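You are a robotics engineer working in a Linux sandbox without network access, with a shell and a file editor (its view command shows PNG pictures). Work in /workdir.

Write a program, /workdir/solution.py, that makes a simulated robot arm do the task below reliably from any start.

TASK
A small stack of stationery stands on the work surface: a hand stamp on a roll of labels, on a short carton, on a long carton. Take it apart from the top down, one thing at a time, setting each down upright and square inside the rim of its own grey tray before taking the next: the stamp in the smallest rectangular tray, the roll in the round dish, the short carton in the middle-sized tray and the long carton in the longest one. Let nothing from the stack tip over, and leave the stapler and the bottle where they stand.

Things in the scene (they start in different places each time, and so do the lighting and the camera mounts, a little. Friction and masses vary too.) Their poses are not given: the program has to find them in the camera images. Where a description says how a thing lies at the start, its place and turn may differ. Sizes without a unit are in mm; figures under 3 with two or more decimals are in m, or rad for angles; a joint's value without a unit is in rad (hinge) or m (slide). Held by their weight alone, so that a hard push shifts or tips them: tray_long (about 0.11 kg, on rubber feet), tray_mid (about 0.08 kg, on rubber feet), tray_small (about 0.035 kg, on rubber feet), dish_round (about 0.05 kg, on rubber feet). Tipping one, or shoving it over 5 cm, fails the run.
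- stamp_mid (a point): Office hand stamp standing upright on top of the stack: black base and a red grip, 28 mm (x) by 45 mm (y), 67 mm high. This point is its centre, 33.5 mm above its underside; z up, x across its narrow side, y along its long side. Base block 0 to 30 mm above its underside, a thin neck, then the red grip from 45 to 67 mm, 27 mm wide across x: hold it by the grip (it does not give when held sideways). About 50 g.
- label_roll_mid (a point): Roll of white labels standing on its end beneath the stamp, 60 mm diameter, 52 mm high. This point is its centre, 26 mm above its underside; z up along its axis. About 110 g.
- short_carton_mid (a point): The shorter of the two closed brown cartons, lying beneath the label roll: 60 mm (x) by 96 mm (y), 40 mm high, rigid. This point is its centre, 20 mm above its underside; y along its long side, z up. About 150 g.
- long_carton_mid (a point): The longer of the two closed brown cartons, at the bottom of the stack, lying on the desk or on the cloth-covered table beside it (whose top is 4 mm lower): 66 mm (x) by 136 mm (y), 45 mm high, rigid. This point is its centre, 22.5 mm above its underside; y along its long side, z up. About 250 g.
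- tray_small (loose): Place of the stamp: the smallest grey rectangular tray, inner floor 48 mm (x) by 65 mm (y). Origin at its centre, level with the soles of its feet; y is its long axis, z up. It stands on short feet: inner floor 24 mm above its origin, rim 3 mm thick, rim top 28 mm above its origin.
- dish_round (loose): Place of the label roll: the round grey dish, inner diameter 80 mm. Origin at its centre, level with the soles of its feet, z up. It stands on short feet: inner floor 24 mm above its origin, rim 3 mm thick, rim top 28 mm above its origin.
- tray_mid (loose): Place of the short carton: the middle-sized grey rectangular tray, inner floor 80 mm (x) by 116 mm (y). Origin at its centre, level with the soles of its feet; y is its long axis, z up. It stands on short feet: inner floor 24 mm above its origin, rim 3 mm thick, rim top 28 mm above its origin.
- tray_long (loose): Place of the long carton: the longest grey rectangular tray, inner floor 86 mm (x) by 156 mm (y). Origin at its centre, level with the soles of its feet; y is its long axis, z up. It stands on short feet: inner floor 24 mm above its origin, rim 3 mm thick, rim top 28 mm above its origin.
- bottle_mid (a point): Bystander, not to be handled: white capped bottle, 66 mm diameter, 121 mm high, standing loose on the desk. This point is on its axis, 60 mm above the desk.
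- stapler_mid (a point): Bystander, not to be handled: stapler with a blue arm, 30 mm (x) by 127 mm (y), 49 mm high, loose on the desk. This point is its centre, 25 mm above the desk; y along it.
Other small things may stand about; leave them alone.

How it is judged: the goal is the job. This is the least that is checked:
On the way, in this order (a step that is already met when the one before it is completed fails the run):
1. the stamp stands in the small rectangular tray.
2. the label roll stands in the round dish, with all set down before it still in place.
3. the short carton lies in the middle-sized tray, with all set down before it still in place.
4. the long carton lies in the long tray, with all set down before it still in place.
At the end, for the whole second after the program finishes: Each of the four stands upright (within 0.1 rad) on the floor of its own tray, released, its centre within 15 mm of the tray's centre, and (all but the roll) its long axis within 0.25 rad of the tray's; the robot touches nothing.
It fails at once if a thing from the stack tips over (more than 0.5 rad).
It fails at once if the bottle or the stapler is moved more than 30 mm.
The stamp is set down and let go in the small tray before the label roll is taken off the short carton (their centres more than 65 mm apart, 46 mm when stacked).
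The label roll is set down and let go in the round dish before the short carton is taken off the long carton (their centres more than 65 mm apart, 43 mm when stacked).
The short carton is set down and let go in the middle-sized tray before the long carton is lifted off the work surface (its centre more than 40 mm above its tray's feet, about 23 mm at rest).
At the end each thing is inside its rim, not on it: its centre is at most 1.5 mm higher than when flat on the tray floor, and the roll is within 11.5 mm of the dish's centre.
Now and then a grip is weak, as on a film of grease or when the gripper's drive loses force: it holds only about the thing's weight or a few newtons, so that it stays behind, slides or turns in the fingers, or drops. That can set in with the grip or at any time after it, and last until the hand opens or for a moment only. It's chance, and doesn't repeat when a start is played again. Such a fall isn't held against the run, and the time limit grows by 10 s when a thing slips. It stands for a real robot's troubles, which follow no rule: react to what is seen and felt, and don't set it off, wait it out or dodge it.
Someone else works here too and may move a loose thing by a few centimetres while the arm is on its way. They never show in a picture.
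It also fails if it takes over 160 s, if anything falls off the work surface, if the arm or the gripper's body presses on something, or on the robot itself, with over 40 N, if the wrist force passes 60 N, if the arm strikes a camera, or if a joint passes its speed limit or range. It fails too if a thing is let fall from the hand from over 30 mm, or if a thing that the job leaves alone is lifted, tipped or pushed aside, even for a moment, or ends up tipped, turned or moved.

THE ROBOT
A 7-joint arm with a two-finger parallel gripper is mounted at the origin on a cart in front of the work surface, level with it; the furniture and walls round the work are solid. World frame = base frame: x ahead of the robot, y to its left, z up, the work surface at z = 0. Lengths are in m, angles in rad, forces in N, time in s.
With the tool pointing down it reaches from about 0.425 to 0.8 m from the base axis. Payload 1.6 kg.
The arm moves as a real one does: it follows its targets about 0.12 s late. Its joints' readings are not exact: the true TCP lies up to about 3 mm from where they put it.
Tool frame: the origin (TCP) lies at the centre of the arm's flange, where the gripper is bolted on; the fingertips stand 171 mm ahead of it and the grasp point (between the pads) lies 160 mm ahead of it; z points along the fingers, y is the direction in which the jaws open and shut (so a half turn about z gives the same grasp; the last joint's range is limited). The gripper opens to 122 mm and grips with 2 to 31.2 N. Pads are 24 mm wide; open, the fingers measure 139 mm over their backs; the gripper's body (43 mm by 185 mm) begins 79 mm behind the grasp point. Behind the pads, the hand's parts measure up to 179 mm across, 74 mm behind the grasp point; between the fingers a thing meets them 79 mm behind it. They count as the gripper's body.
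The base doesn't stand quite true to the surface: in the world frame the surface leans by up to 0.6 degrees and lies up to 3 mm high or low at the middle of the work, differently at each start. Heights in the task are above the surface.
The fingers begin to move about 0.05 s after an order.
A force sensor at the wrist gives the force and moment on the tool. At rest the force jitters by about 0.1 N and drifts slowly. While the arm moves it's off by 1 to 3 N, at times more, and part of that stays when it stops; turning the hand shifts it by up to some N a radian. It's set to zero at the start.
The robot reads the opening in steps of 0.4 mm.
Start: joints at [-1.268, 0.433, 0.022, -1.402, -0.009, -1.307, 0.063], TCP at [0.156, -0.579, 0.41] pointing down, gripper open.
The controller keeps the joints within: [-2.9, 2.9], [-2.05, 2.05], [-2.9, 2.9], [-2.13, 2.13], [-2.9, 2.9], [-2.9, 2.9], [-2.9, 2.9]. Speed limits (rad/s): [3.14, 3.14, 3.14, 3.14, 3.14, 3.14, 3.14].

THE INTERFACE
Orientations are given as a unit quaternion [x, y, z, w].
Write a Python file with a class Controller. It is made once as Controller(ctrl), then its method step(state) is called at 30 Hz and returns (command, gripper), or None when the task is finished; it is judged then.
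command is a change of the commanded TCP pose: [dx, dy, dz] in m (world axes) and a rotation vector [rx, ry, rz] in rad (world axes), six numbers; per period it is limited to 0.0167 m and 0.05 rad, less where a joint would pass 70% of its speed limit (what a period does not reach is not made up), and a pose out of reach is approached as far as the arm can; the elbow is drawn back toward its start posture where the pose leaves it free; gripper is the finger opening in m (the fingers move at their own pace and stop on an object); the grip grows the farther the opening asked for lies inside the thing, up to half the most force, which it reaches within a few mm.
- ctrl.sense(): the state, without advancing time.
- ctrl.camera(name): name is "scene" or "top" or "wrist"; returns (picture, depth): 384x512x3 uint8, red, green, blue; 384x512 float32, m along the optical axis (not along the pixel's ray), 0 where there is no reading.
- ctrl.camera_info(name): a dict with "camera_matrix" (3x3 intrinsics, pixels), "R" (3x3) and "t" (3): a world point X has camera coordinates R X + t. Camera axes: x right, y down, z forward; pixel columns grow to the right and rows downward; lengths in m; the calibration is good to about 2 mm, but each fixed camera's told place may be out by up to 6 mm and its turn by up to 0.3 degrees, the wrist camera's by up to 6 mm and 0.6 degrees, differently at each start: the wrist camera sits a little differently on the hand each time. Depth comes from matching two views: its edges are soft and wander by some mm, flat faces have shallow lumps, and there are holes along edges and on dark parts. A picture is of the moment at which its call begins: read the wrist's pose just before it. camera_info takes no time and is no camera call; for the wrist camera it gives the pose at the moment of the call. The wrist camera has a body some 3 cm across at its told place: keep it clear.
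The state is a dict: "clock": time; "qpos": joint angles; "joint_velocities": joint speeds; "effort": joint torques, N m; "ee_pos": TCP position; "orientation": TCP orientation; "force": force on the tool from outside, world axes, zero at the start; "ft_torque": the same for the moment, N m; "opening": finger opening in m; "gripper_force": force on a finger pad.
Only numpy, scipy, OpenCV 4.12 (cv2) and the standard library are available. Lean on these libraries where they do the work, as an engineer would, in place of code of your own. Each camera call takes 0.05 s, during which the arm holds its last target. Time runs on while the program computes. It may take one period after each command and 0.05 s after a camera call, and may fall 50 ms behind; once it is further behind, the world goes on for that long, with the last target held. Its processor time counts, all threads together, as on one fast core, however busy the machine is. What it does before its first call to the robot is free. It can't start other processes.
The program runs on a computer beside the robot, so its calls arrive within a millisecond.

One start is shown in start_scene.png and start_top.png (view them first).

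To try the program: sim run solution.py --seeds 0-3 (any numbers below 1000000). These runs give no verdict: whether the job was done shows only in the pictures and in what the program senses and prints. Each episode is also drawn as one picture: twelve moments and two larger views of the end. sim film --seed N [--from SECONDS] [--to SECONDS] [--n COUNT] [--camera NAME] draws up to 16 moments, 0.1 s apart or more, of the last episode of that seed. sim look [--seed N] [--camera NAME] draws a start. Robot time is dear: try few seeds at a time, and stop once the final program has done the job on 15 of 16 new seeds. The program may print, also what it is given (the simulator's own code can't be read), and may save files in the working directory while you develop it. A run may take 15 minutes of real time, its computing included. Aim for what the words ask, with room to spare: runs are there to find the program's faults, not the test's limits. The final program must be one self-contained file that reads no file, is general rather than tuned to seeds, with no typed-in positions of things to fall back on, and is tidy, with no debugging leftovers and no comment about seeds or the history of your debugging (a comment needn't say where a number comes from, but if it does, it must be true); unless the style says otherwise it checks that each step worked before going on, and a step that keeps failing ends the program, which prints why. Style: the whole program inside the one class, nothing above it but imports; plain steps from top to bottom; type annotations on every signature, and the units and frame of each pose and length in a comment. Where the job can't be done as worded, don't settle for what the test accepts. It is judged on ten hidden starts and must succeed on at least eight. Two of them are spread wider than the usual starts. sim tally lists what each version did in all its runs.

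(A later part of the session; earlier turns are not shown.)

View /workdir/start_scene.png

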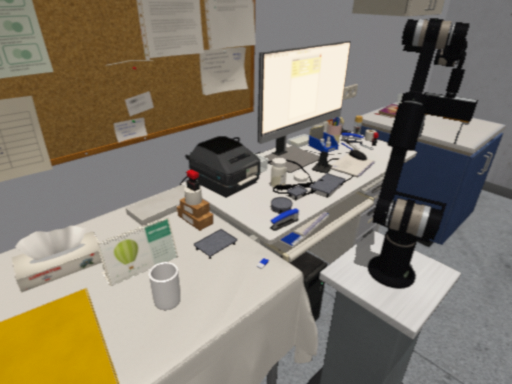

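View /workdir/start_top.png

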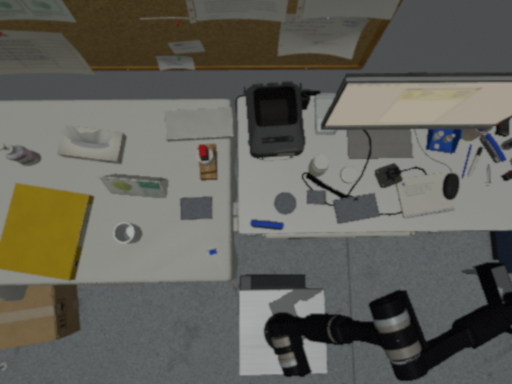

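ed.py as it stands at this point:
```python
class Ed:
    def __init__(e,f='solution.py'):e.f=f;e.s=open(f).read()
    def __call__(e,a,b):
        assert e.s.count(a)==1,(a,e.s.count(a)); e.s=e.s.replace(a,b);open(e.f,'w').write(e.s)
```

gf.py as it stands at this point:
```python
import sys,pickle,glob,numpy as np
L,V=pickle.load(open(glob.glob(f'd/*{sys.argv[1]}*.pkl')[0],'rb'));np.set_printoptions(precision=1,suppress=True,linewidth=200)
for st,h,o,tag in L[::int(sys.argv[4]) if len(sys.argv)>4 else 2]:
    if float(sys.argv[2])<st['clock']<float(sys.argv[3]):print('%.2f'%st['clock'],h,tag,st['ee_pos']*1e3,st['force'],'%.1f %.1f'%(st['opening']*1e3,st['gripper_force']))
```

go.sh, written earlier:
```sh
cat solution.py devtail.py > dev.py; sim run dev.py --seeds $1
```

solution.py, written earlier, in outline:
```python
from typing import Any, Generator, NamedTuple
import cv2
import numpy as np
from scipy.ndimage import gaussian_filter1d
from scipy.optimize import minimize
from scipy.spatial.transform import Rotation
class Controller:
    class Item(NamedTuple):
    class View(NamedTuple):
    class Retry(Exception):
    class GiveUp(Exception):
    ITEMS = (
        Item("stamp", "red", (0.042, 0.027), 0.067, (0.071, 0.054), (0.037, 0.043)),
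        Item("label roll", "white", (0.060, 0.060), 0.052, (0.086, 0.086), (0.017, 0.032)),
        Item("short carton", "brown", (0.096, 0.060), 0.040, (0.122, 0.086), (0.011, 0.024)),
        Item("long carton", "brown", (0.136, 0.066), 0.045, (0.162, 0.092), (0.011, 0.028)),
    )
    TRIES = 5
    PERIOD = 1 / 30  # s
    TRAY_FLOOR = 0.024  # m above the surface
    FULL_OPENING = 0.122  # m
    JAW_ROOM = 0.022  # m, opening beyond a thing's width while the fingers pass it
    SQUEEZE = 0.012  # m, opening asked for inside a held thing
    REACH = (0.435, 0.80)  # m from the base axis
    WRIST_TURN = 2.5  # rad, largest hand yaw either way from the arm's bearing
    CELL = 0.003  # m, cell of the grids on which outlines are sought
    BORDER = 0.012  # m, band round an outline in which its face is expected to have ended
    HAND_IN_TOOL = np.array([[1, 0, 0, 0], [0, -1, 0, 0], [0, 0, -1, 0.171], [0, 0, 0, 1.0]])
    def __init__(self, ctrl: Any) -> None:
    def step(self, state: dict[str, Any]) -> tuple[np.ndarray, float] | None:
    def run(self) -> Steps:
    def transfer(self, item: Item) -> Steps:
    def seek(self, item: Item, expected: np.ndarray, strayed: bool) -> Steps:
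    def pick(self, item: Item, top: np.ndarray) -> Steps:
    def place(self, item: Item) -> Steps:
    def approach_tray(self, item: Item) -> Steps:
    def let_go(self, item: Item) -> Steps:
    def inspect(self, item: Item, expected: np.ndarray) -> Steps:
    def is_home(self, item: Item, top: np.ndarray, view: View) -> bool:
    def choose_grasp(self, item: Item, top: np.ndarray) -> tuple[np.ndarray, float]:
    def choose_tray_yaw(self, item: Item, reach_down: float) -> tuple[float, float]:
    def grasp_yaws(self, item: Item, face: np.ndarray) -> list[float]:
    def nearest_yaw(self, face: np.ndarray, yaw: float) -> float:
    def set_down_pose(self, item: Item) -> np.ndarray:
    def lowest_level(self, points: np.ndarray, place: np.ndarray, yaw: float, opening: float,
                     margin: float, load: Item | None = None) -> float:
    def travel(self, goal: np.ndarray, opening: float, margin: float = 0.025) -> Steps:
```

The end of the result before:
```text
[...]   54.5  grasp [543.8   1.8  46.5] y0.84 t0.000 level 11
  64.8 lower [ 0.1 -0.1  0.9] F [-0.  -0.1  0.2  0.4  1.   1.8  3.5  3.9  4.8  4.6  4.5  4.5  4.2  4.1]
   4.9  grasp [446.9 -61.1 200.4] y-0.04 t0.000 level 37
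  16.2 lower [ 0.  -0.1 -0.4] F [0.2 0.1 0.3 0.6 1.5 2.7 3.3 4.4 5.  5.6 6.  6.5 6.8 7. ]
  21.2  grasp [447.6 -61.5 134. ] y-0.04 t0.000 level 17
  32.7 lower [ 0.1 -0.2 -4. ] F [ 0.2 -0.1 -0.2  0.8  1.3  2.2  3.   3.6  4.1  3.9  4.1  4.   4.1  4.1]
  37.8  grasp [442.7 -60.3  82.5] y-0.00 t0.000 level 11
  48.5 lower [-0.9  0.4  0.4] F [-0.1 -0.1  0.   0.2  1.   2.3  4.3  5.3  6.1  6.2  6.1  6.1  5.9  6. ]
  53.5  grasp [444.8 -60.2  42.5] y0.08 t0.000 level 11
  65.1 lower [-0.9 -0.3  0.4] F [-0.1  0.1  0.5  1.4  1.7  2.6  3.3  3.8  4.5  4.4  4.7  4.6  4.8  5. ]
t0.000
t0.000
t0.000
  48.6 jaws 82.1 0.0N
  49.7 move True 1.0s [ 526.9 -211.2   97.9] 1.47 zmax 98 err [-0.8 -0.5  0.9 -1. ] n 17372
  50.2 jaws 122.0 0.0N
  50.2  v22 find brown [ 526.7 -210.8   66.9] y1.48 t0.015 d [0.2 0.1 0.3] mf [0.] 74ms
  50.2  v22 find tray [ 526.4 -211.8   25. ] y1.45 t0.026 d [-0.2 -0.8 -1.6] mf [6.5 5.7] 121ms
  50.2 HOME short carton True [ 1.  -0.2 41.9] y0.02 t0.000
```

```bash
cd /workdir; python3 - <<'E'
from ed import Ed
R=Ed()
a=R.s.index("    def seek(");b=R.s.index("        above = top @ self.pose([0, 0, 0.025])")
R(R.s[a:b],'''    def seek(self, item: Item, expected: np.ndarray) -> Steps:
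        """Looks for an item about its expected top pose; returns the top pose found."""
        x, y, z = expected[:3, 3]
        yaw = min(self.hand_yaws(expected, item.top), key=self.turn_to)
        searches = (  # radius and range of world z of its top, m
            (0.07, (z - 0.02, z + 0.02)),  # where expected
            (0.06, (item.height - 0.015, z + 0.02)),  # fallen straight down
            (0.20, (item.height - 0.015, 0.108)),  # fallen aside; the bottle's cap is higher
        )
        for rise in (0.06, 0.16, 0.26):  # m, fingertips above the expected top
            yield from self.travel(self.pose([x, y, min(z + rise, 0.32)], yaw), self.FULL_OPENING)
            view = self.look()
            for radius, levels in searches:
                top = self.find_item(item, view, expected, radius, levels)
                if top is not None:
                    return top
        raise self.GiveUp(f"the {item.name} is not to be seen standing upright")

    def pick(self, item: Item, top: np.ndarray) -> Steps:
        """Grips the item whose top pose is given and lifts it just clear of its support."""
        top, _ = self.choose_grasp(item, top)
        # Line up above it until a fresh picture agrees with the pose aimed at.
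        for _ in range(4):
            aimed = top
            yield from self.travel(aimed @ self.pose([0, 0, 0.025]), item.top[1] + self.JAW_ROOM, margin=0.012)
            seen = self.find_near(item, self.look(), aimed)
            if seen is None:
                raise self.Retry("it is no longer where it was seen")
            top, reach_down = self.choose_grasp(item, seen)  # m, fingertips below its top
            if self.distance(aimed, top) < 0.008 and abs(self.yaw(np.linalg.inv(aimed) @ top)) < 0.1:
                break
        else:
            raise self.Retry("the hand cannot line up with it")

''')
R("top = yield from self.seek(item, top, strayed=attempt > 0)","top = yield from self.seek(item, top)")
R("seen = self.find_item(item, self.look(), top, 0.05, (top[2, 3] - 0.02, top[2, 3] + 0.02))","seen = self.find_near(item, self.look(), top)")
R("self.pose([0, 0, 0.015]) @ self.hand()","self.pose([0, 0, 0.012]) @ self.hand()")
R("if slide > 0.005 or","if slide > 0.004 or")
R("yield from self.move(self.pose([0, 0, 0.014]) @ self.set_down_pose(item), speed=0.1)","yield from self.travel(self.pose([0, 0, 0.014]) @ self.set_down_pose(item), self.opening, margin=0.008)")
R("""        z = expected[2, 3]
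        top = self.find_item(item, view, expected, 0.06, (z - 0.03, z + 0.02))
""","""        top = self.find_near(item, view, expected)
""")
R("overhang < 0.009 and -0.008 < raised < 0.0025","overhang < 0.008 and -0.009 < raised < 0.0035")
a=R.s.index("    def find_again(");b=R.s.index("    def find_item(")
R(R.s[a:b],'''    def find_near(self, item: Item, view: View, expected: np.ndarray) -> np.ndarray | None:
        """The item's top pose if it is within a few centimetres of the expected one."""
        return self.find_item(item, view, expected, 0.06, (expected[2, 3] - 0.02, expected[2, 3] + 0.02))

''')
a=R.s.index("    def grasp_yaws(");b=R.s.index("    def set_down_pose(")
R(R.s[a:b],'''    def hand_yaws(self, face: np.ndarray, size: tuple[float, float]) -> np.ndarray:
        """The hand yaws within the wrist's range that put the jaws across a face of this size (m)."""
        bearing = np.arctan2(face[1, 3], face[0, 3])
        spacing = np.pi / 8 if size[0] == size[1] else np.pi
        yaws = self.yaw(face) + spacing * np.arange(-16, 17)
        return yaws[abs(yaws - bearing) < self.WRIST_TURN]

    def turn_to(self, yaw: float) -> float:
        """How far (rad) the hand has to turn to reach this yaw."""
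        return abs(yaw - self.arm_yaw(self.hand()))

''')
R("self.grasp_yaws(item, top)","self.hand_yaws(top, item.top)")
R("self.grasp_yaws(item, tray)","self.hand_yaws(tray, item.tray)")
R("""                turn = abs(yaw - self.arm_yaw(self.hand()))
                options.append((100 * room + 10 * reach_down - 0.02 * turn, yaw, reach_down))""","""                options.append((100 * room + 10 * reach_down - 0.05 * self.turn_to(yaw), yaw, reach_down))""")
R("0.02 * abs(yaw - self.arm_yaw(self.hand()))","0.05 * self.turn_to(yaw)")
a=R.s.index("    def travel(");b=R.s.index("    def move(")
R(R.s[a:b],'''    def travel(self, goal: np.ndarray, opening: float, margin: float = 0.025) -> Steps:
        """Goes to a hand pose, margin (m) clear of the obstacles, while the jaws take an opening (m)."""
        widest, self.opening = max(opening, self.opening), opening
        for extra in (0.0, 0.03):  # m
            if (yield from self.follow(self.route(goal, widest, margin + extra), 0.2 if self.held else 0.3, 15.0)):
                return
            yield from self.move(self.pose([0, 0, 0.03]) @ self.hand())
        raise self.GiveUp("the hand keeps running into something on its way")

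''')
R('''    def lowest_level(''','''    def route(self, goal: np.ndarray, opening: float, margin: float) -> np.ndarray:
        """Rows of hand coordinates leading to the goal pose, margin (m) above the obstacles.

        A load is carried no higher than it has to be. A goal too near an obstacle is raised.
        """
        start, end = self.coordinates(self.hand()), self.coordinates(goal)
        path = np.linspace(start, end, 25)
        radii = np.hypot(path[:, 0], path[:, 1])  # m from the base axis
        path[:, :2] *= (np.maximum(radii, min(self.NEAREST, radii[0], radii[-1])) / radii)[:, None]
        need = margin + np.array([self.lowest_level(self.obstacles, row[:2], row[3], opening, 0.7 * margin, self.held)
                                  for row in path])
        need[0], need[-1] = max(need[0], start[2]), max(need[-1], end[2])
        gaps = np.linalg.norm(path[:, None, :2] - path[None, :, :2], axis=2)
        levels = (need - gaps).max(axis=1)  # climbs and sinks at 45 degrees
        path[:, 2] = levels if self.held else np.maximum(levels, path[:, 2])
        return np.vstack([start, path, np.r_[end[:2], need[-1], end[3:]]])

    def lowest_level(''')
R("    REACH = (0.435, 0.80)  # m from the base axis\n","    NEAREST = 0.435  # m, the hand's way keeps this far from the base axis\n    FARTHEST = 0.82  # m from the base axis, beyond which no tray can be served\n")
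R("""        in_reach = (view.depth > 0) & (points[..., 0] > 0.2) & (np.hypot(points[..., 0], points[..., 1]) < 0.88)
        on_surface = in_reach &""","""        radii = np.hypot(points[..., 0], points[..., 1])  # m from the base axis
        ahead = (view.depth > 0) & (points[..., 0] > 0.2) & (radii < self.FARTHEST + 0.08)
        in_reach = ahead & (radii < self.FARTHEST)
        on_surface = in_reach &""")
R("keep = in_reach &","keep = ahead &")
R("""            yield from self.travel(tray @ self.pose([-back, 0, tips]), self.opening)
""","""            stop = tray @ self.pose([-back, 0, tips])
            stop[:2, 3] *= max(1.0, self.NEAREST / np.hypot(*stop[:2, 3]))
            yield from self.travel(stop, self.opening)
""")
R=Ed('devtail.py')
R("    def is_home","""    def choose_tray_yaw(s,*a):
        r=super().choose_tray_yaw(*a)
        if r[1]<.008:s.P('  trayroom %.0f %.1f'%(a[1]*1e3,r[1]*1e3))
        return r
    def is_home""")
E
cat > off2.py <<'E'
import pickle,numpy as np,glob,cv2
from solution import Controller as C
np.set_printoptions(precision=2,suppress=True,linewidth=200)
def view(v):
    t,rgb,dep,P,hand=v;dep=(dep/2e4).astype('f4');r,c=np.indices(dep.shape)
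    return C.View(rgb,dep,(np.dstack([c*dep,r*dep,dep])-P[:,3])@np.linalg.inv(P[:,:3]).T,P,hand)
class F:
    def sense(s):return {}
if __name__=='__main__':
 for f in sorted(glob.glob('d/r*.pkl')):
    L,V=pickle.load(open(f,'rb'));c=C(F());c.capture=lambda *a,**k:view(V[1]);m=c.match_outline;sc=[]
    def mm(i,o,size,sw):
        r=m(i,o,size,sw);j=i.copy();g=c.grid(.68,.003);j[c.outline_distance(g,size,r[1:])<0]=0;r2=m(j,1-j,size,sw);sc.extend([r[0],r2[0]]);return r
    c.match_outline=mm;c.survey()
    v=view(V[2]);z=v.points[...,2];d=np.linalg.norm(v.points[...,:2]-c.stack[:2,3],axis=2);col=[]
    for h in(.203,.136,.085,.045):
        p=np.median(v.rgb[(d<.07)&(abs(z-h)<.006)&(v.depth>0)],0);col.append(p.astype(int))
    t=view(V[1]);q=(t.points[...,2]>.185)&(np.linalg.norm(t.points[...,:2]-c.stack[:2,3],axis=2)<.03)
    print(f[-8:-4],np.array(sc),*col,np.median(t.rgb[q],0),(q&c.has_colour(t.rgb,'red')).sum(),'J4',min(l[0]['qpos'][3] for l in L).round(2),'J7',max(abs(l[0]['qpos'][6]) for l in L).round(2))
E
python3 off2.py
```

```text
1594 [0.88 0.69 0.87 0.51 0.88 0.59 0.86 0.29] [141  38  41] [215 219 218] [171 130  90] [156 120  86] [157.  33.  38.] 78 J4 -2.01 J7 1.85
1596 [0.83 0.67 0.88 0.53 0.87 0.64 0.87 0.34] [116  20  22] [143 136 124] [130  96  59] [182 145  99] [153.  31.  36.] 72 J4 -1.97 J7 2.29
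1598 [0.88 0.66 0.88 0.57 0.82 0.62 0.86 0.34] [164  28  32] [178 182 187] [141 109  68] [142 110  69] [137.5  45.   48. ] 68 J4 -1.92 J7 2.36
1599 [0.88 0.68 0.84 0.54 0.88 0.61 0.81 0.28] [81 14 16] [124 120 115] [81 61 39] [89 67 42] [133.  26.  31.] 78 J4 -1.95 J7 2.06
1636 [0.87 0.71 0.9  0.53 0.88 0.55 0.83 0.3 ] [122  21  23] [152 139 124] [126  85  53] [189 132  81] [153.5  32.   36.5] 80 J4 -2.06 J7 2.15
1644 [0.89 0.67 0.9  0.53 0.85 0.65 0.78 0.33] [167  49  52] [191 193 188] [167 128  91] [169 131  95] [151.  28.  33.] 74 J4 -2.06 J7 2.34
1654 [0.83 0.69 0.85 0.5  0.85 0.62 0.84 0.3 ] [119  22  24] [147 141 127] [101  74  48] [102  73  48] [144.5  42.   43. ] 63 J4 -1.92 J7 2.4
1668 [0.86 0.67 0.85 0.55 0.89 0.59 0.76 0.36] [223  44  50] [244 240 236] [216 164 112] [221 168 115] [134.  24.  29.] 83 J4 -2.03 J7 1.91
```

```bash
cd /workdir; python3 - <<'E'
from ed import Ed
R=Ed()
a=R.s.index("        for item in reversed(self.ITEMS)");b=R.s.index("            if score < 0.3:")
R(R.s[a:b],"""        wanted = list(self.ITEMS)
        while wanted:  # the best match first, since an outline also half fits the other trays
            (score, x, y, yaw), item = max((self.match_outline(inside, 1 - inside, item.tray, np.pi / 2), item)
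                                           for item in wanted)
            wanted.remove(item)
""")
R("if score < 0.3:","if score < 0.4:")
R("(green > 50)","(green > 35)")
R("grid = self.grid(0.68, self.CELL)\n","grid = self.grid(0.7, self.CELL)\n")
R("""        inside = self.sample(view, likeness, plane, grid)
""","""        grid = grid[abs(grid[:, 0, 0]) < 0.45]
        inside = self.sample(view, likeness, plane, grid)
""")
R("""            middle = (len(scores) - 1) / 2
            matches.append((score, (row - middle) * self.CELL, (column - middle) * self.CELL, yaw))
""","""            x, y = (np.array([row, column]) - (np.array(scores.shape) - 1) / 2) * self.CELL
            matches.append((score, x, y, yaw))
""")
E
cat > inj.py <<'E'

Logged=Controller
class Controller(Logged):
    dropped=None
    def step(s,st):
        if s.dropped is None:s.dropped=set();s.n0=0;s.rng=np.random.default_rng(int(abs(st['ee_pos'][0])*1e7));s.at=s.rng.uniform(.08,.22,4)
        r=super().step(st)
        if r is None:return r
        if s.held and s.held.name not in s.dropped and s.distance(s.hand(),s.stack)>s.at[len(s.dropped)]:
            s.dropped.add(s.held.name);s.n0=7;s.w=s.held.top[1];print('INJECT %.1f'%st['clock'],s.held.name,s.hand()[:3,3]*1e3,'underside %.0f'%((s.hand()[2,3]+s.in_hand[2,3]-s.held.height)*1e3))
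        if s.n0>0:s.n0-=1;return r[0],s.w+.002
        return r
E
rm d/r*; cat solution.py devtail.py inj.py > devinj.py; sim run devinj.py --seeds 12-15
```

```text
seed 12: ran (18.33 s, 1.78 s of it while the program computed)
  peaks (forces smoothed over 0.04 s; joint_speed as a share of its limit): {'wrist_N': 2.59, 'joint_speed': 0.38}
  printed:
    log r23040_1820
    INJECT 13.2 stamp [517.7 201.  153.5] underside 118
      force drop 13.22 stamp 1.3454191361006451e-06
    13.5 s, stamp: it was lost from the fingers.
    Stopped: the stamp is not to be seen standing upright.
seed 13: ran (59.68 s, 1.46 s of it while the program computed)
  peaks (forces smoothed over 0.04 s; joint_speed as a share of its limit): {'wrist_N': 4.41, 'joint_speed': 0.4}; upsets: ['tray_small was moved 32 mm at 21.1 s']
  printed:
    log r23039_1825
    INJECT 13.6 stamp [555.8 120.9  99.7] underside 61
      force drop 13.71 stamp 2.255597575384627e-07
    14.0 s, stamp: it was lost from the fingers.
      home 30.8 stamp True [-1.3 -0.8 -2.2] -0.012
    41.6 s, label roll: it slipped in the fingers.
      home 42.5 label roll False [ 20.7 434.6  56.4] 0.898
    INJECT 47.9 label roll [562.4 205.3 118.6] underside 102
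      force drop 48.01 label roll 5.1903629127991735e-05
    48.3 s, label roll: it was lost from the fingers.
      home 49.9 label roll False [ 27.3 329.2 -37.6] 0.912
    51.7 s, label roll: it is no longer where it was seen.
      home 53.4 label roll False [ 28.2 329.5 -42.5] 0.879
    55.0 s, label roll: it is no longer where it was seen.
      home 56.6 label roll False [ 28.2 330.2 -42.5] 0.821
    58.3 s, label roll: it is no longer where it was seen.
    Stopped: the label roll is not in its tray after 5 tries.
seed 14: ran (18.52 s, 1.71 s of it while the program computed)
  peaks (forces smoothed over 0.04 s; joint_speed as a share of its limit): {'wrist_N': 1.87, 'joint_speed': 0.42}
  printed:
    log r23039_1824
    INJECT 13.1 stamp [493.  165.8 141.1] underside 104
      force drop 13.14 stamp 4.258790123223832e-05
    13.4 s, stamp: it was lost from the fingers.
    Stopped: the stamp is not to be seen standing upright.
seed 15: ran (31.31 s, 1.31 s of it while the program computed)
  peaks (forces smoothed over 0.04 s; joint_speed as a share of its limit): {'wrist_N': 5.5, 'joint_speed': 0.42}
  printed:
    log r23041_1827
      home 18.4 stamp True [-1.5  0.6 -0.9] 0.011
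    INJECT 25.9 label roll [ 499.1 -210.2   70.7] underside 54
      force drop 26.01 label roll 0.0
    26.3 s, label roll: it was lost from the fingers.
    Stopped: the label roll is not to be seen standing upright.
seed 12 drawn, picture: /workdir/pics/film_31_12.png
seed 13 drawn, picture: /workdir/pics/film_31_13.png
seed 14 drawn, picture: /workdir/pics/film_31_14.png
seed 15 drawn, picture: /workdir/pics/film_31_15.png
4 run
```

```bash
cd /workdir; python3 - <<'E'
import pickle,glob,numpy as np,cv2
O=[]
for f,ks in(('1820',(-3,-2)),('1824',(-3,-2)),('1827',(-3,-2)),('1825',(-3,-4))):
    L,V=pickle.load(open(glob.glob(f'd/*{f}.pkl')[0],'rb'));O.append(np.vstack([V[k][1][...,::-1] for k in ks]))
cv2.imwrite('a.png',np.hstack(O))
E
tail -22 d/*1825.txt; tail -14 d/*1827.txt
```

View /workdir/a.png

```text
  46.9  v23 find white [562.6 301.4 144.2] y1.90 t0.009 d [-0.2  0.3  0.6] mf [0.1] 36ms
  46.9  hold [ 0.3  0.1 35.6] y0.00 t0.000 [0.6 0.2]
  49.9 move True 1.6s [561.3 149.5 180.5] 1.92 zmax 181 err [ -1.5 -19.2 -10.3   2. ] n 20281
  49.9  v24 find white None d None mf [] 24ms
  49.9  v24 find white None d None mf [43.3] 32ms
  49.9  v24 find white [570.1 196.3  38.4] y1.99 t0.620 d [  8.8  46.9 -82.1] mf [13.1] 69ms
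  49.9 HOME label roll False [ 27.3 329.2  14.4] y1.99 t0.620
  49.9  grasp [570.1 196.3  38.4] y1.99 t0.620 level 22
  51.7 move True 1.8s [570.1 210.9  58.8] 1.99 zmax 170 err [ 0.7 -0.2  0.7 -2.2] n 20781
  51.7  v26 find white None d None mf [53.8] 55ms
  53.4 move True 1.8s [570.1 196.3  98.4] 1.99 zmax 98 err [ 0.1 -1.9 -0.8 -1. ] n 21132
  53.4  v27 find white [570.9 196.6  33.5] y2.07 t0.569 d [ 0.8  0.3 -5. ] mf [1.] 71ms
  53.4 HOME label roll False [ 28.2 329.5   9.5] y2.07 t0.569
  53.4  grasp [570.9 196.6  33.5] y2.07 t0.569 level 27
  55.0 move True 1.6s [571.2 210.1  54.5] 2.07 zmax 98 err [-0.9  3.3  0.6  4.7] n 21200
  55.0  v29 find white None d None mf [51.1] 48ms
  56.6 move True 1.6s [570.9 196.6  93.5] 2.07 zmax 93 err [ 0.6 -2.4 -0.7 -2.5] n 21294
  56.6  v30 find white [570.9 197.4  33.5] y2.18 t0.639 d [0.1 0.8 0.1] mf [1.3] 59ms
  56.6 HOME label roll False [ 28.2 330.2   9.5] y2.18 t0.639
  56.6  grasp [570.9 197.4  33.5] y2.18 t0.639 level 27
  58.3 move True 1.6s [571.5 212.3  53.6] 2.18 zmax 93 err [-0.7  2.4  0.6  3.3] n 21318
  58.3  v32 find white None d None mf [] 36ms
  24.3  v12 find white [466.2  -3.1 145.8] y1.59 t0.009 d [-0.   1.1  0.6] mf [0.] 48ms
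  24.3  hold [ 1.1  0.  35.6] y0.00 t0.000 [0.6 0. ]
  27.7 move True 1.4s [ 510.6 -280.7  171.1] 1.57 zmax 171 err [  4.2 -17.   -0.4   4. ] n 17324
  27.7  v13 find white None d None mf [] 28ms
  27.7  v13 find white None d None mf [] 40ms
  27.7  v13 find white None d None mf [50.4] 56ms
  28.9 move True 1.2s [ 510.6 -280.7  271.1] 1.57 zmax 271 err [-0.8 -0.4 -0.  -1.4] n 17670
  28.9  v14 find white None d None mf [] 28ms
  28.9  v14 find white None d None mf [] 40ms
  28.9  v14 find white None d None mf [55.] 76ms
  29.9 move True 1.0s [ 510.6 -280.7  320. ] 1.57 zmax 320 err [0.6 0.6 0.2 1.3] n 17978
  29.9  v15 find white None d None mf [] 28ms
  29.9  v15 find white None d None mf [] 36ms
  29.9  v15 find white None d None mf [53.9] 52ms
```

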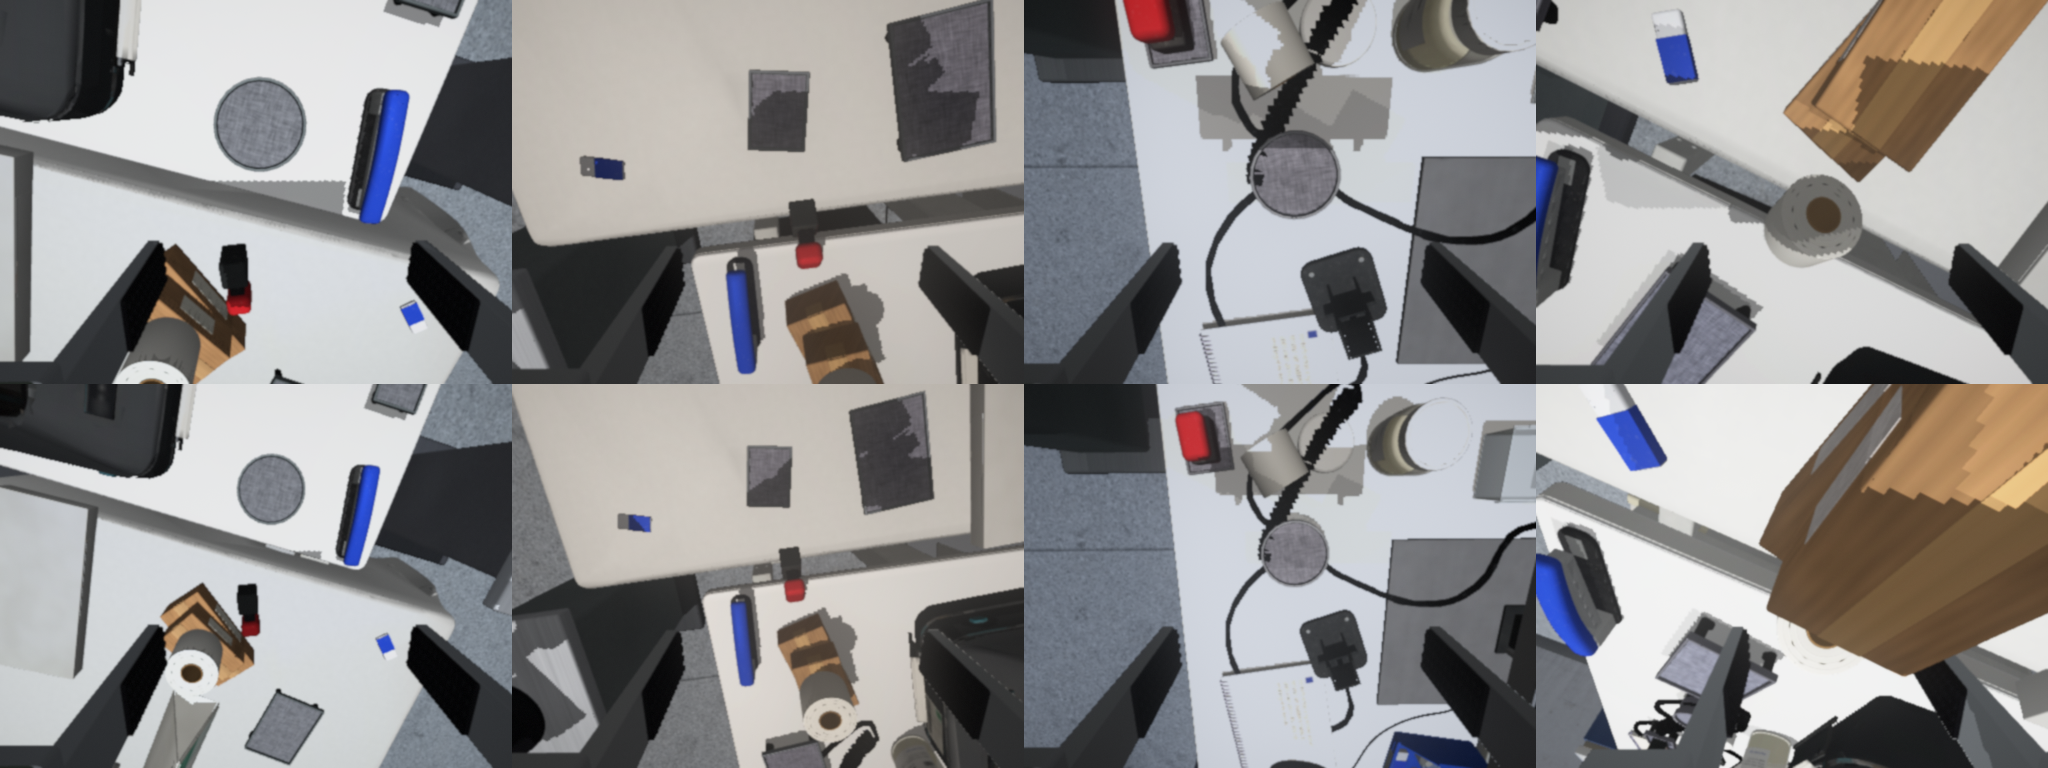

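```bash
cd /workdir; grep "jaws" d/*1825.txt | head -12; python3 - <<'E'
from ed import Ed
R=Ed()
R("""                    self.held = None
        raise""","""                    self.held = None
                    yield from self.settle()
        raise""")
R("if slide > 0.004 or turn > 0.12:","if slide > 0.004 or turn > 0.12 or self.state[\"gripper_force\"] < self.FIRM_GRIP:")
R('raise self.Retry("it slipped in the fingers")','raise self.Retry("the grip was weak")')
R("    NEAREST =","    FIRM_GRIP = 12.0  # N on a pad; a sound grip gives 15.6\n    NEAREST =")
R=Ed('inj.py')
R("s.dropped=set();","s.dropped={'stamp','label roll'};")
E
rm d/r*; cat solution.py devtail.py inj.py > devinj.py; sim run devinj.py --seeds 12-15
```

```text
  10.9 jaws 26.6 15.6N
  18.8 jaws 26.6 15.6N
  29.1 jaws 49.0 0.0N
  30.8 jaws 122.0 0.0N
  37.4 jaws 59.8 9.4N
  40.5 jaws 82.1 0.0N
  45.9 jaws 59.8 15.6N
seed 12: ran (79.98 s, 2.16 s of it while the program computed)
  peaks (forces smoothed over 0.04 s; joint_speed as a share of its limit): {'wrist_N': 29.58, 'joint_speed': 0.38}
  printed:
    log r23253_1946
      home 21.0 stamp True [-0.5 -0.5 -0.7] -0.013
    30.8 s, label roll: the grip was weak.
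      home 44.1 label roll True [ 0.8  0.5 -4.3] 0.000
    53.8 s, short carton: the grip was weak.
    INJECT 60.9 short carton [463.  361.2  81.7] underside 71
      force drop 60.98 short carton 0.0
    61.3 s, short carton: it was lost from the fingers.
    66.4 s, short carton: the hand met something on its way down.
    72.6 s, short carton: the hand met something on its way down.
    78.7 s, short carton: the hand met something on its way down.
    Stopped: the short carton is not in its tray after 5 tries.
seed 13: ran (70.17 s, 1.47 s of it while the program computed)
  peaks (forces smoothed over 0.04 s; joint_speed as a share of its limit): {'wrist_N': 7.89, 'joint_speed': 0.4}; upsets: ['tray_small was moved 32 mm at 14.1 s']
  printed:
    log r23251_1947
      home 24.2 stamp True [-1.9 -0.7 -2.5] 0.024
      home 41.6 label roll True [-1.   0.7 -4.3] -0.000
    INJECT 50.6 short carton [541.1 139.4  70.6] underside 60
      force drop 50.67 short carton 0.0
    Stopped: the short carton cannot be lined up with its tray.
seed 14: ran (90.27 s, 2.35 s of it while the program computed)
  peaks (forces smoothed over 0.04 s; joint_speed as a share of its limit): {'wrist_N': 5.86, 'joint_speed': 0.42}
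  printed:
    log r23252_1950
      home 20.4 stamp True [-0.8  0.4 -0.4] -0.014
      home 36.2 label roll True [-0.2  0.6 -4. ] 0.000
    INJECT 44.6 short carton [561.3 136.8  78.4] underside 68
      force drop 44.72 short carton 0.0
    45.0 s, short carton: it was lost from the fingers.
      home 59.1 short carton True [-0.4  0.1  0.3] -0.001
    INJECT 67.2 long carton [ 476.1 -177.8   73.1] underside 63
      force drop 67.28 long carton 0.0
    67.6 s, long carton: it was lost from the fingers.
      home 69.2 long carton False [24.7  5.7  2.3] 0.022
    76.8 s, long carton: the grip was weak.
      home 77.7 long carton False [23.4  6.6  2.3] 0.014
      home 88.7 long carton True [-0.1 -1.   0.1] 0.020
    Done: all four things were seen standing in their trays.
seed 15: ran (61.55 s, 1.35 s of it while the program computed)
  peaks (forces smoothed over 0.04 s; joint_speed as a share of its limit): {'wrist_N': 19.81, 'joint_speed': 0.42}
  printed:
    log r23253_1951
      home 18.7 stamp True [-1.8  0.2 -0.9] -0.010
      home 33.7 label roll True [-1.5  0.  -4.5] -0.000
      force drop 39.44 short carton 13.643374890089035
    INJECT 40.9 short carton [517.1  78.6  84.9] underside 71
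      force drop 40.99 short carton 0.0
    41.3 s, short carton: it was lost from the fingers.
    46.3 s, short carton: the hand met something on its way down.
    51.0 s, short carton: the hand met something on its way down.
    55.5 s, short carton: the hand met something on its way down.
    60.2 s, short carton: the hand met something on its way down.
    Stopped: the short carton is not in its tray after 5 tries.
seed 12 drawn, picture: /workdir/pics/film_35_12.png
seed 13 drawn, picture: /workdir/pics/film_35_13.png
seed 14 drawn, picture: /workdir/pics/film_35_14.png
seed 15 drawn, picture: /workdir/pics/film_35_15.png
4 run
```

```bash
cd /workdir; awk '$1>61&&$1<69' d/*1946.txt; echo; awk '$1>49&&$1<60' d/*1947.txt; python3 gf.py 1947 50.5 52 3; echo; awk '$1>41&&$1<48' d/*1951.txt; python3 - <<'E'
import pickle,glob,numpy as np,cv2
O=[]
for f,t in(('1946',62),('1947',51),('1951',42)):
    L,V=pickle.load(open(glob.glob(f'd/*{f}.pkl')[0],'rb'));V=[v for v in V if v[0]>t];O.append(np.vstack([V[k][1][...,::-1] for k in (0,2)]))
cv2.imwrite('a.png',np.hstack(O))
E
```

View /workdir/a.png

```text
  63.3 move True 1.4s [438.3 378.1 160. ] 0.86 zmax 160 err [-1.1  2.1 -1.5  2.3] n 21253
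  63.3  v30 find brown None d None mf [] 36ms
  63.3  v30 find brown [460.  360.3  46.6] y0.87 t0.547 d [ 21.7 -17.8 -53.3] mf [2.7] 128ms
  63.3 HOME short carton False [-72.1 -78.7  22.6] y-0.57 t0.547
  63.3  grasp [460.  360.3  46.6] y0.87 t0.547 level 24
  65.1 move True 1.8s [470.  352.1  68. ] 0.87 zmax 158 err [0.7 0.4 0.7 0.1] n 22325
  65.1  v32 find brown [461.8 358.4  45.4] y0.87 t0.553 d [ 1.9 -2.  -1.2] mf [0.6] 121ms
  65.1  grasp [461.8 358.4  45.4] y0.87 t0.553 level 24
  65.9 move False 0.8s [455.3 363.7  31.8] 0.87 zmax 69 err [ 14.7 -11.7  33.3  -3.3] n 22523
  66.4 move True 0.6s [472.  350.1  66.7] 0.87 zmax 67 err [-2.3  1.3 -0.9  8.9] n 22523
  67.0 move False 0.6s [460.  360.3 106.6] 0.87 zmax 107 err [ -1.1   2.3 -29.8  -0.3] n 22523
  67.9 move False 0.9s [458.8 362.7 106.9] 0.87 zmax 107 err [  6.4  -4.6 -29.7   8.1] n 22523

  49.2 move True 1.1s [562.1 303.5  63.4] 1.47 zmax 63 err [-0.8 -0.4 -0.2 -0.2] n 19399
  49.2  v20 find brown [561.1 302.8  92.9] y1.48 t0.006 d [-0.3 -0.4  0.7] mf [0.3] 68ms
  49.2  hold [-0.4  0.3 29.7] y0.00 t0.002 [0.7 2.2]
  51.9 move True 2.7s [523.2   0.5  84.3] 1.44 zmax 84 err [-0.9  1.9 -0.4  7.6] n 19401
  51.9  v21 find brown None d None mf [] 28ms
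  51.9  hold [-0.4  0.3 29.7] y0.00 t0.002 [0. 0.]
  51.9  v21 find tray [513.2 -25.8  23.5] y1.39 t0.007 d [-14.5 -61.   -0.5] mf [12.2 12.8] 92ms
  53.3 move True 1.4s [506.8 -60.2 107. ] 1.39 zmax 107 err [ 1.4  0.3  0.6 -8.3] n 19941
  53.3  v22 find brown None d None mf [33.6 33.3 34.1 46.7] 254ms
  53.3  hold [-0.4  0.3 29.7] y0.00 t0.002 [0. 0.]
  53.3  v22 find tray [512.8 -22.7  23.9] y1.38 t0.005 d [-0.4  3.1  0.5] mf [0.7] 100ms
  54.9 move True 1.6s [513.2 -22.4  96.7] 1.38 zmax 108 err [-0.  -1.5 -0.1  1.1] n 19971
  54.9  v23 find brown None d None mf [] 30ms
  54.9  hold [-0.4  0.3 29.7] y0.00 t0.002 [0. 0.]
  54.9  unmoved False [  8.    2.9 -48.8] []
  54.9   trayroom 30 -16.1
  56.3 move True 1.4s [506.4 -57.1 113.7] 1.38 zmax 114 err [-0.2 -0.2  0.2  0.9] n 20083
  56.3  v24 find brown None d None mf [] 64ms
  56.3  hold [-0.4  0.3 29.7] y0.00 t0.002 [0. 0.]
  56.3  v24 find tray [509.8 -18.2  23.9] y1.34 t0.006 d [-3.1  4.6 -0.1] mf [0.5] 87ms
  57.9 move True 1.5s [510.1 -17.9 102.6] 1.34 zmax 114 err [ 1.3 -0.   0.  -5.1] n 20071
  57.9  v25 find brown None d None mf [] 23ms
  57.9  hold [-0.4  0.3 29.7] y0.00 t0.002 [0. 0.]
  57.9  unmoved False [  7.7   1.3 -18.7] []
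  57.9   trayroom 30 -37.1
  59.3 move True 1.5s [501.8 -52.3 119.6] 1.34 zmax 120 err [-1.5 -0.8 -0.1  3.7] n 20254
  59.3  v26 find brown None d None mf [] 70ms
  59.3  hold [-0.4  0.3 29.7] y0.00 t0.002 [0. 0.]
  59.3  v26 find tray [508.5 -16.2  23.9] y1.31 t0.009 d [-1.3  2.   0. ] mf [0.6] 71ms
50.58 short carton follow [542.  145.6 241.6] [ 1.2  0.3 -1.8] 59.8 15.6
50.67 short carton follow [539.6 126.5 241.9] [ 0.9 -1.3 -1.2] 60.5 0.0
50.77 short carton follow [537.6 106.8 243.1] [1.7 0.5 0.2] 61.9 0.4
50.88 short carton follow [535.5  88.2 242.2] [ 1.6  0.1 -1.3] 61.9 0.0
50.98 short carton follow [533.2  69.8 239.9] [ 1.4 -0.1 -1.4] 58.3 15.6
51.08 short carton follow [531.2  51.7 239.2] [ 2.1  1.2 -0.3] 58.3 15.6
51.17 short carton follow [528.7  32.8 241.1] [ 0.7  1.4 -1.3] 58.3 15.6
51.27 short carton follow [526.3  15.9 246. ] [ 1.3  0.1 -2.1] 58.3 15.6
51.38 short carton follow [524.3   2.5 251.2] [ 2.   0.6 -0.8] 58.3 15.6
51.48 short carton follow [523.   -2.2 254.1] [ 1.6  0.1 -1.6] 58.3 15.6
51.58 short carton follow [522.6  -0.4 254.8] [ 1.6 -0.3 -1.4] 58.3 15.6
51.67 short carton follow [522.4   1.9 254.8] [ 1.8 -0.  -1. ] 58.3 15.6
51.77 short carton follow [522.3   2.3 254.6] [ 2.   0.  -1.3] 58.3 15.6
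51.88 short carton follow [522.3   2.  254.7] [ 1.4 -0.3 -1. ] 58.3 15.6

  42.8 move True 1.1s [552.5 134.8 162.2] 1.34 zmax 162 err [-0.8  0.1 -1.  -0.1] n 17669
  42.8  v20 find brown None d None mf [] 24ms
  42.8  v20 find brown [553.   91.   38.5] y1.20 t0.011 d [  0.5 -43.9 -63.6] mf [0.2] 73ms
  42.8 HOME short carton False [200.  -76.7  14.5] y2.77 t0.000
  42.8  grasp [553.   91.   38.5] y1.20 t0.000 level 24
  44.4 move True 1.6s [553.   91.   63.6] 1.20 zmax 161 err [ 0.5 -0.1  1.2 -0.7] n 18750
  44.4  v22 find brown [553.5  92.   38.2] y1.20 t0.010 d [ 0.4  1.  -0.3] mf [0.] 128ms
  44.4  grasp [553.5  92.   38.2] y1.20 t0.000 level 24
  45.5 move False 1.1s [553.5  92.   22.2] 1.20 zmax 65 err [-0.9 -1.2 14.1 -2.6] n 18905
  46.3 move True 0.8s [553.5  92.   63.2] 1.20 zmax 63 err [0.8 0.3 1.7 3.2] n 18905
  47.4 move True 1.1s [553.  91. 153.] 1.20 zmax 153 err [-0.2 -0.1  0.5  0.5] n 18905
  47.4  v23 find brown [552.7  90.7  38.1] y1.20 t0.011 d [-0.3 -0.3 -0.5] mf [0.1] 131ms
  47.4 HOME short carton False [200.2 -77.   14.1] y2.77 t0.000
  47.4  grasp [552.7  90.7  38.1] y1.20 t0.000 level 24
```

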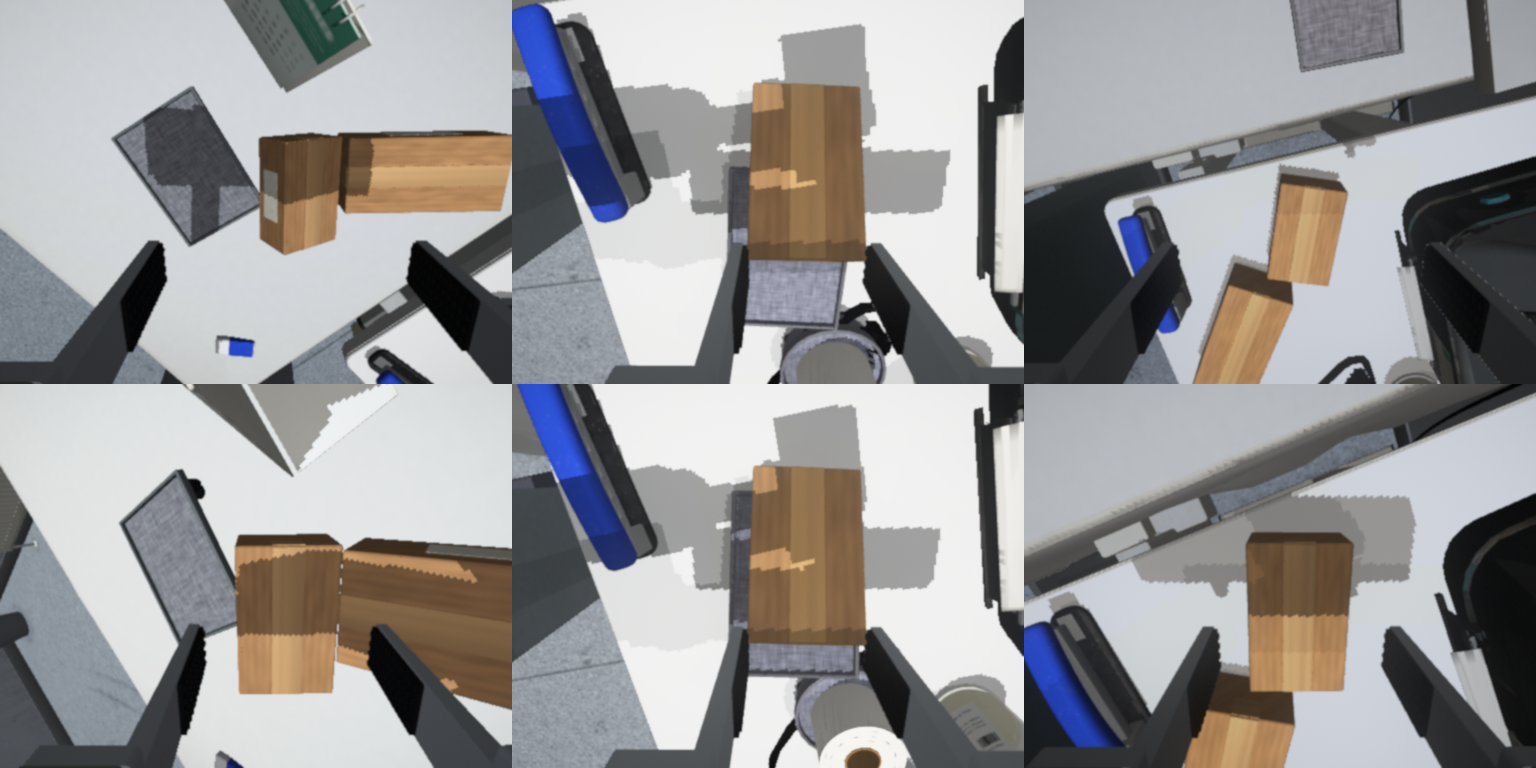

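```bash
cd /workdir; python3 - <<'E'
from ed import Ed
R=Ed()
R("above its underside, m\n","above its underside, m\n        drag: float  # m, how far the closing jaws may draw it sideways\n")
R("(0.037, 0.043))","(0.037, 0.043), 0.0)");R("(0.017, 0.032))","(0.017, 0.032), 0.0)")
R("(0.011, 0.024))","(0.011, 0.024), 0.016)");R("(0.011, 0.028))","(0.011, 0.028), 0.016)")
R("TRIES = 5","TRIES = 6")
R("    class View(NamedTuple):","""    class Grasp(NamedTuple):
        top: np.ndarray  # the item's top pose, turned to the hand's yaw
        above: np.ndarray  # hand pose from which the fingers go down
        hand: np.ndarray  # hand pose at which the jaws close
        opening: float  # m, on the way down

    class View(NamedTuple):""")
a=R.s.index("        top, _ = self.choose_grasp");b=R.s.index("        # A short lift")
R(R.s[a:b],'''        grasp = self.choose_grasp(item, top)
        # Line up above it until a fresh picture agrees with the pose aimed at.
        for _ in range(4):
            aimed = grasp.top
            yield from self.travel(grasp.above, grasp.opening, margin=0.012)
            top = self.find_near(item, self.look(), aimed)
            if top is None:
                raise self.Retry("it is no longer where it was seen")
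            grasp = self.choose_grasp(item, top)
            if self.distance(aimed, top) < 0.008 and abs(self.yaw(np.linalg.inv(aimed) @ grasp.top)) < 0.1:
                break
        else:
            raise self.Retry("the hand cannot line up with it")

        self.opening = grasp.opening
        if self.distance(self.hand(), grasp.above) > 0.003:
            yield from self.move(grasp.above)
        if not (yield from self.move(grasp.hand, speed=0.06, limit=7.0)):
            yield from self.move(grasp.above)
            raise self.Retry("the hand met something on its way down")
        top = self.find_near(item, self.look(), grasp.top)
        if top is not None and self.distance(top, grasp.top) > 0.007:
            yield from self.move(grasp.above)
            raise self.Retry("it moved while the hand came down")

        yield from self.move_jaws(item.top[1] - self.SQUEEZE)
        if abs(self.state["opening"] - item.top[1]) > 0.005:
            yield from self.let_go(item)
            raise self.Retry("the jaws did not close on its width")
        self.held, self.in_hand = item, np.linalg.inv(grasp.hand) @ grasp.top
        self.in_hand[1, 3] = 0.0  # the jaws have centred it
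        self.obstacles = self.obstacles[~self.within(self.obstacles, item, grasp.top)]
        resting = grasp.hand @ self.in_hand  # its top pose before the lift

''')
R("self.lower(top @ np.linalg.inv(self.in_hand)","self.lower(resting @ np.linalg.inv(self.in_hand)")
a=R.s.index("    def choose_grasp(");b=R.s.index("    def choose_tray_yaw(")
R(R.s[a:b],'''    def choose_grasp(self, item: Item, top: np.ndarray) -> Grasp:
        """Picks a deep, centred grasp, as far as that leaves the hand room here and at the tray."""
        others = self.obstacles[~self.within(self.obstacles, item, top)]
        depths = item.height - np.linspace(*item.grip, 4)  # m, fingertips below its top
        tray_rooms = [self.choose_tray_yaw(item, depth)[1] for depth in depths]
        best_score, best = -np.inf, None
        for yaw in self.hand_yaws(top, item.top):
            turned = top @ self.pose([0, 0, 0], yaw - self.yaw(top))
            for aside in np.unique(np.linspace(-item.drag, item.drag, 5)):  # m, along the jaws' travel
                opening = item.top[1] + self.JAW_ROOM + 2 * abs(aside)
                above = turned @ self.pose([0, aside, 0.025])
                floor = self.lowest_level(others, above[:2, 3], yaw, opening, 0.006)
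                for depth, tray_room in zip(depths, tray_rooms):
                    room = min(top[2, 3] - depth - floor, self.AMPLE_ROOM) + tray_room  # m
                    score = 100 * room + 10 * depth - 10 * abs(aside) - 0.05 * self.turn_to(yaw)
                    if score > best_score:
                        hand = turned @ self.pose([0, aside, -depth])
                        best_score, best = score, self.Grasp(turned, above, hand, opening)
        return best

''')
R("reach_down: float) -> tuple","depth: float) -> tuple")
R("        reach_down is how far","        depth is how far")
R("item.height - reach_down  # m, world z","item.height - depth  # m, world z")
R("room = min(tips - floor, 0.008)","room = min(tips - floor, self.AMPLE_ROOM)")
R("    NEAREST =","    AMPLE_ROOM = 0.006  # m between the hand and what is below it, at a grasp or a set-down\n    NEAREST =")
R("""        others = self.obstacles[~self.within(self.obstacles, item, self.hand() @ self.in_hand)]
        others = others[others[:, 2] > tray[2, 3] + 0.012]
""","""        others = self.obstacles[self.obstacles[:, 2] > tray[2, 3] + 0.012]
""")
R("expected, 0.03, (z - 0.04, z + 0.015))","expected, 0.07, (z - 0.045, z + 0.025))")
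R("""                offset = self.distance(self.hand(), self.set_down_pose(item))
                if offset > 0.008 or not self.tray_is_unmoved(item, view):""","""                offset = (self.hand() - self.set_down_pose(item))[:3, 3]  # m, world frame
                if np.hypot(*offset[:2]) > 0.008 or offset[2] > 0.015 or not self.tray_is_unmoved(item, view):""")
R("# An early touch is either the rim or the item having slid lower in the fingers.","# An early touch may be the rim, or only the item having slid lower in the fingers.")
R=Ed('devtail.py')
R("s.P(' grasp',fm(r[0]),'level %.0f'%((i.height-r[1])*1e3))","q=np.linalg.inv(r.top)@r.hand;s.P(' grasp',fm(r[0]),'level %.0f aside %.0f'%((i.height+q[2,3])*1e3,q[1,3]*1e3))")
R("r[1]<.008","r[1]<.0059")
R("if r or abs(q[0,3])<.03:","if r or np.hypot(*q[:2,3])<.04:")
E
rm d/r*; cat solution.py devtail.py inj.py > devinj.py; sim run devinj.py --seeds 13,15; sh go.sh 2,4; grep "grasp\|trayroom" d/r*.txt | grep -v "aside 0" | uniq | cut -c1-110
```

```text
seed 13: ran (99.05 s, 2.25 s of it while the program computed)
  peaks (forces smoothed over 0.04 s; joint_speed as a share of its limit): {'wrist_N': 5.59, 'joint_speed': 0.4}; upsets: ['tray_small was moved 32 mm at 23.2 s']
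  printed:
    log r23563_2082
    15.2 s, stamp: the grip was weak.
      force drop 23.36 stamp 6.979087752952182
      home 33.2 stamp True [-2.3 -0.5 -0.7] 0.025
      home 50.7 label roll True [ 0.4 -0.5 -4.5] -0.000
    INJECT 59.8 short carton [540.6 140.2  69.6] underside 60
      force drop 59.83 short carton 0.0
    60.1 s, short carton: it was lost from the fingers.
      home 74.9 short carton True [-0.1 -1.   0.2] -0.009
    INJECT 82.7 long carton [406.4 287.4  62. ] underside 52
      force drop 82.72 long carton 0.0
    83.0 s, long carton: it was lost from the fingers.
      home 97.5 long carton True [-0.1 -0.6 -0.3] -0.002
    Done: all four things were seen standing in their trays.
seed 15: ran (89.13 s, 1.75 s of it while the program computed)
  peaks (forces smoothed over 0.04 s; joint_speed as a share of its limit): {'wrist_N': 6.04, 'joint_speed': 0.42}
  printed:
    log r23564_2081
      home 18.8 stamp True [-1.7  0.4 -1. ] 0.026
      home 33.8 label roll True [-0.6  1.6 -4.8] -0.004
    INJECT 40.9 short carton [515.7  76.4  81.6] underside 71
      force drop 41.00 short carton 0.0
    41.3 s, short carton: it was lost from the fingers.
      home 56.3 short carton True [-0.9  0.6 -0.3] -0.003
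    INJECT 64.1 long carton [445.3  90.   85.6] underside 75
      force drop 64.18 long carton 0.0
    64.5 s, long carton: it was lost from the fingers.
    74.4 s, long carton: the grip was weak.
      home 87.6 long carton True [ 0.5 -1.  -0.5] 0.011
    Done: all four things were seen standing in their trays.
seed 13 drawn, picture: /workdir/pics/film_37_13.png
seed 15 drawn, picture: /workdir/pics/film_37_15.png
2 run
seed 2: ran (72.76 s, 2.46 s of it while the program computed)
  peaks (forces smoothed over 0.04 s; joint_speed as a share of its limit): {'wrist_N': 8.46, 'joint_speed': 0.4}; upsets: ['tray_small was moved 19 mm at 14.4 s']
  printed:
    log r23781_2130
      home 22.0 stamp True [-0.7 -0.6 -2. ] 0.006
      home 37.6 label roll True [-0.4 -0.1 -4.4] -0.000
      home 54.7 short carton True [ 1.  -1.2  0.2] -0.006
      home 71.3 long carton True [ 1.5 -3.4 -1.2] 0.054
    Done: all four things were seen standing in their trays.
seed 4: ran (75.25 s, 1.97 s of it while the program computed)
  peaks (forces smoothed over 0.04 s; joint_speed as a share of its limit): {'wrist_N': 6.0, 'joint_speed': 0.41}
  printed:
    log r23778_2131
    15.5 s, stamp: the grip was weak.
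      home 29.2 stamp True [-2.  -0.1 -0.9] -0.048
      home 44.4 label roll True [-1.4  0.6 -4.4] 0.000
      home 58.5 short carton True [0.  0.6 2.9] 0.013
      home 73.8 long carton True [ 0.5  0.1 -0.4] 0.012
    Done: all four things were seen standing in their trays.
seed 2 drawn, picture: /workdir/pics/film_39_2.png
seed 4 drawn, picture: /workdir/pics/film_39_4.png
2 run
d/r23563_2082.txt:  17.2  grasp [567.1 302.2 198.9] y1.10 t0.000 level 37 aside -0
d/r23563_2082.txt:  84.8   trayroom 34 -38.5
d/r23563_2082.txt:  84.8   trayroom 28 -32.8
d/r23563_2082.txt:  84.8   trayroom 23 -27.2
d/r23563_2082.txt:  84.8   trayroom 17 -21.5
d/r23563_2082.txt:  86.8   trayroom 34 -38.7
d/r23563_2082.txt:  86.8   trayroom 28 -33.1
d/r23563_2082.txt:  86.8   trayroom 23 -27.4
d/r23563_2082.txt:  86.8   trayroom 17 -21.7
d/r23563_2082.txt:  86.8  grasp [404.9 281.8  53.1] y1.47 t0.623 level 28 aside -0
d/r23564_2081.txt:   7.5  grasp [466.   -2.7 200.4] y1.23 t0.000 level 37 aside -0
d/r23564_2081.txt:  35.7  grasp [465.7  -5.   82.4] y1.08 t0.000 level 11 aside -0
d/r23564_2081.txt:  42.9  grasp [551.9  93.4  38.5] y1.21 t0.000 level 24 aside 16
d/r23564_2081.txt:  44.4  grasp [552.2  94.4  38.2] y1.21 t0.000 level 24 aside 16
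d/r23564_2081.txt:  59.6  grasp [461.8 -10.7  42.5] y0.99 t0.000 level 11 aside -0
d/r23778_2131.txt:   8.3  grasp [535.5  69.2 204.9] y1.15 t0.000 level 37 aside -0
d/r23778_2131.txt:  46.2   trayroom 29 -3.7
d/r23778_2131.txt:  46.2   trayroom 25 0.7
d/r23778_2131.txt:  46.2   trayroom 20 5.0
d/r23778_2131.txt:  47.3   trayroom 29 -3.7
d/r23778_2131.txt:  47.3   trayroom 25 0.7
d/r23778_2131.txt:  47.3   trayroom 20 5.0
d/r23781_2130.txt:  58.0   trayroom 34 -34.5
d/r23781_2130.txt:  58.0   trayroom 28 -28.9
d/r23781_2130.txt:  58.0   trayroom 23 -23.2
d/r23781_2130.txt:  58.0   trayroom 17 -17.5
d/r23781_2130.txt:  59.1   trayroom 34 -34.5
d/r23781_2130.txt:  59.1   trayroom 28 -28.9
d/r23781_2130.txt:  59.1   trayroom 23 -23.2
d/r23781_2130.txt:  59.1   trayroom 17 -17.5
d/r23781_2130.txt:  59.1  grasp [495.1 327.9  41.6] y-0.54 t0.000 level 28 aside -0
d/r23781_2130.txt:  62.1   trayroom 18 -18.6
```

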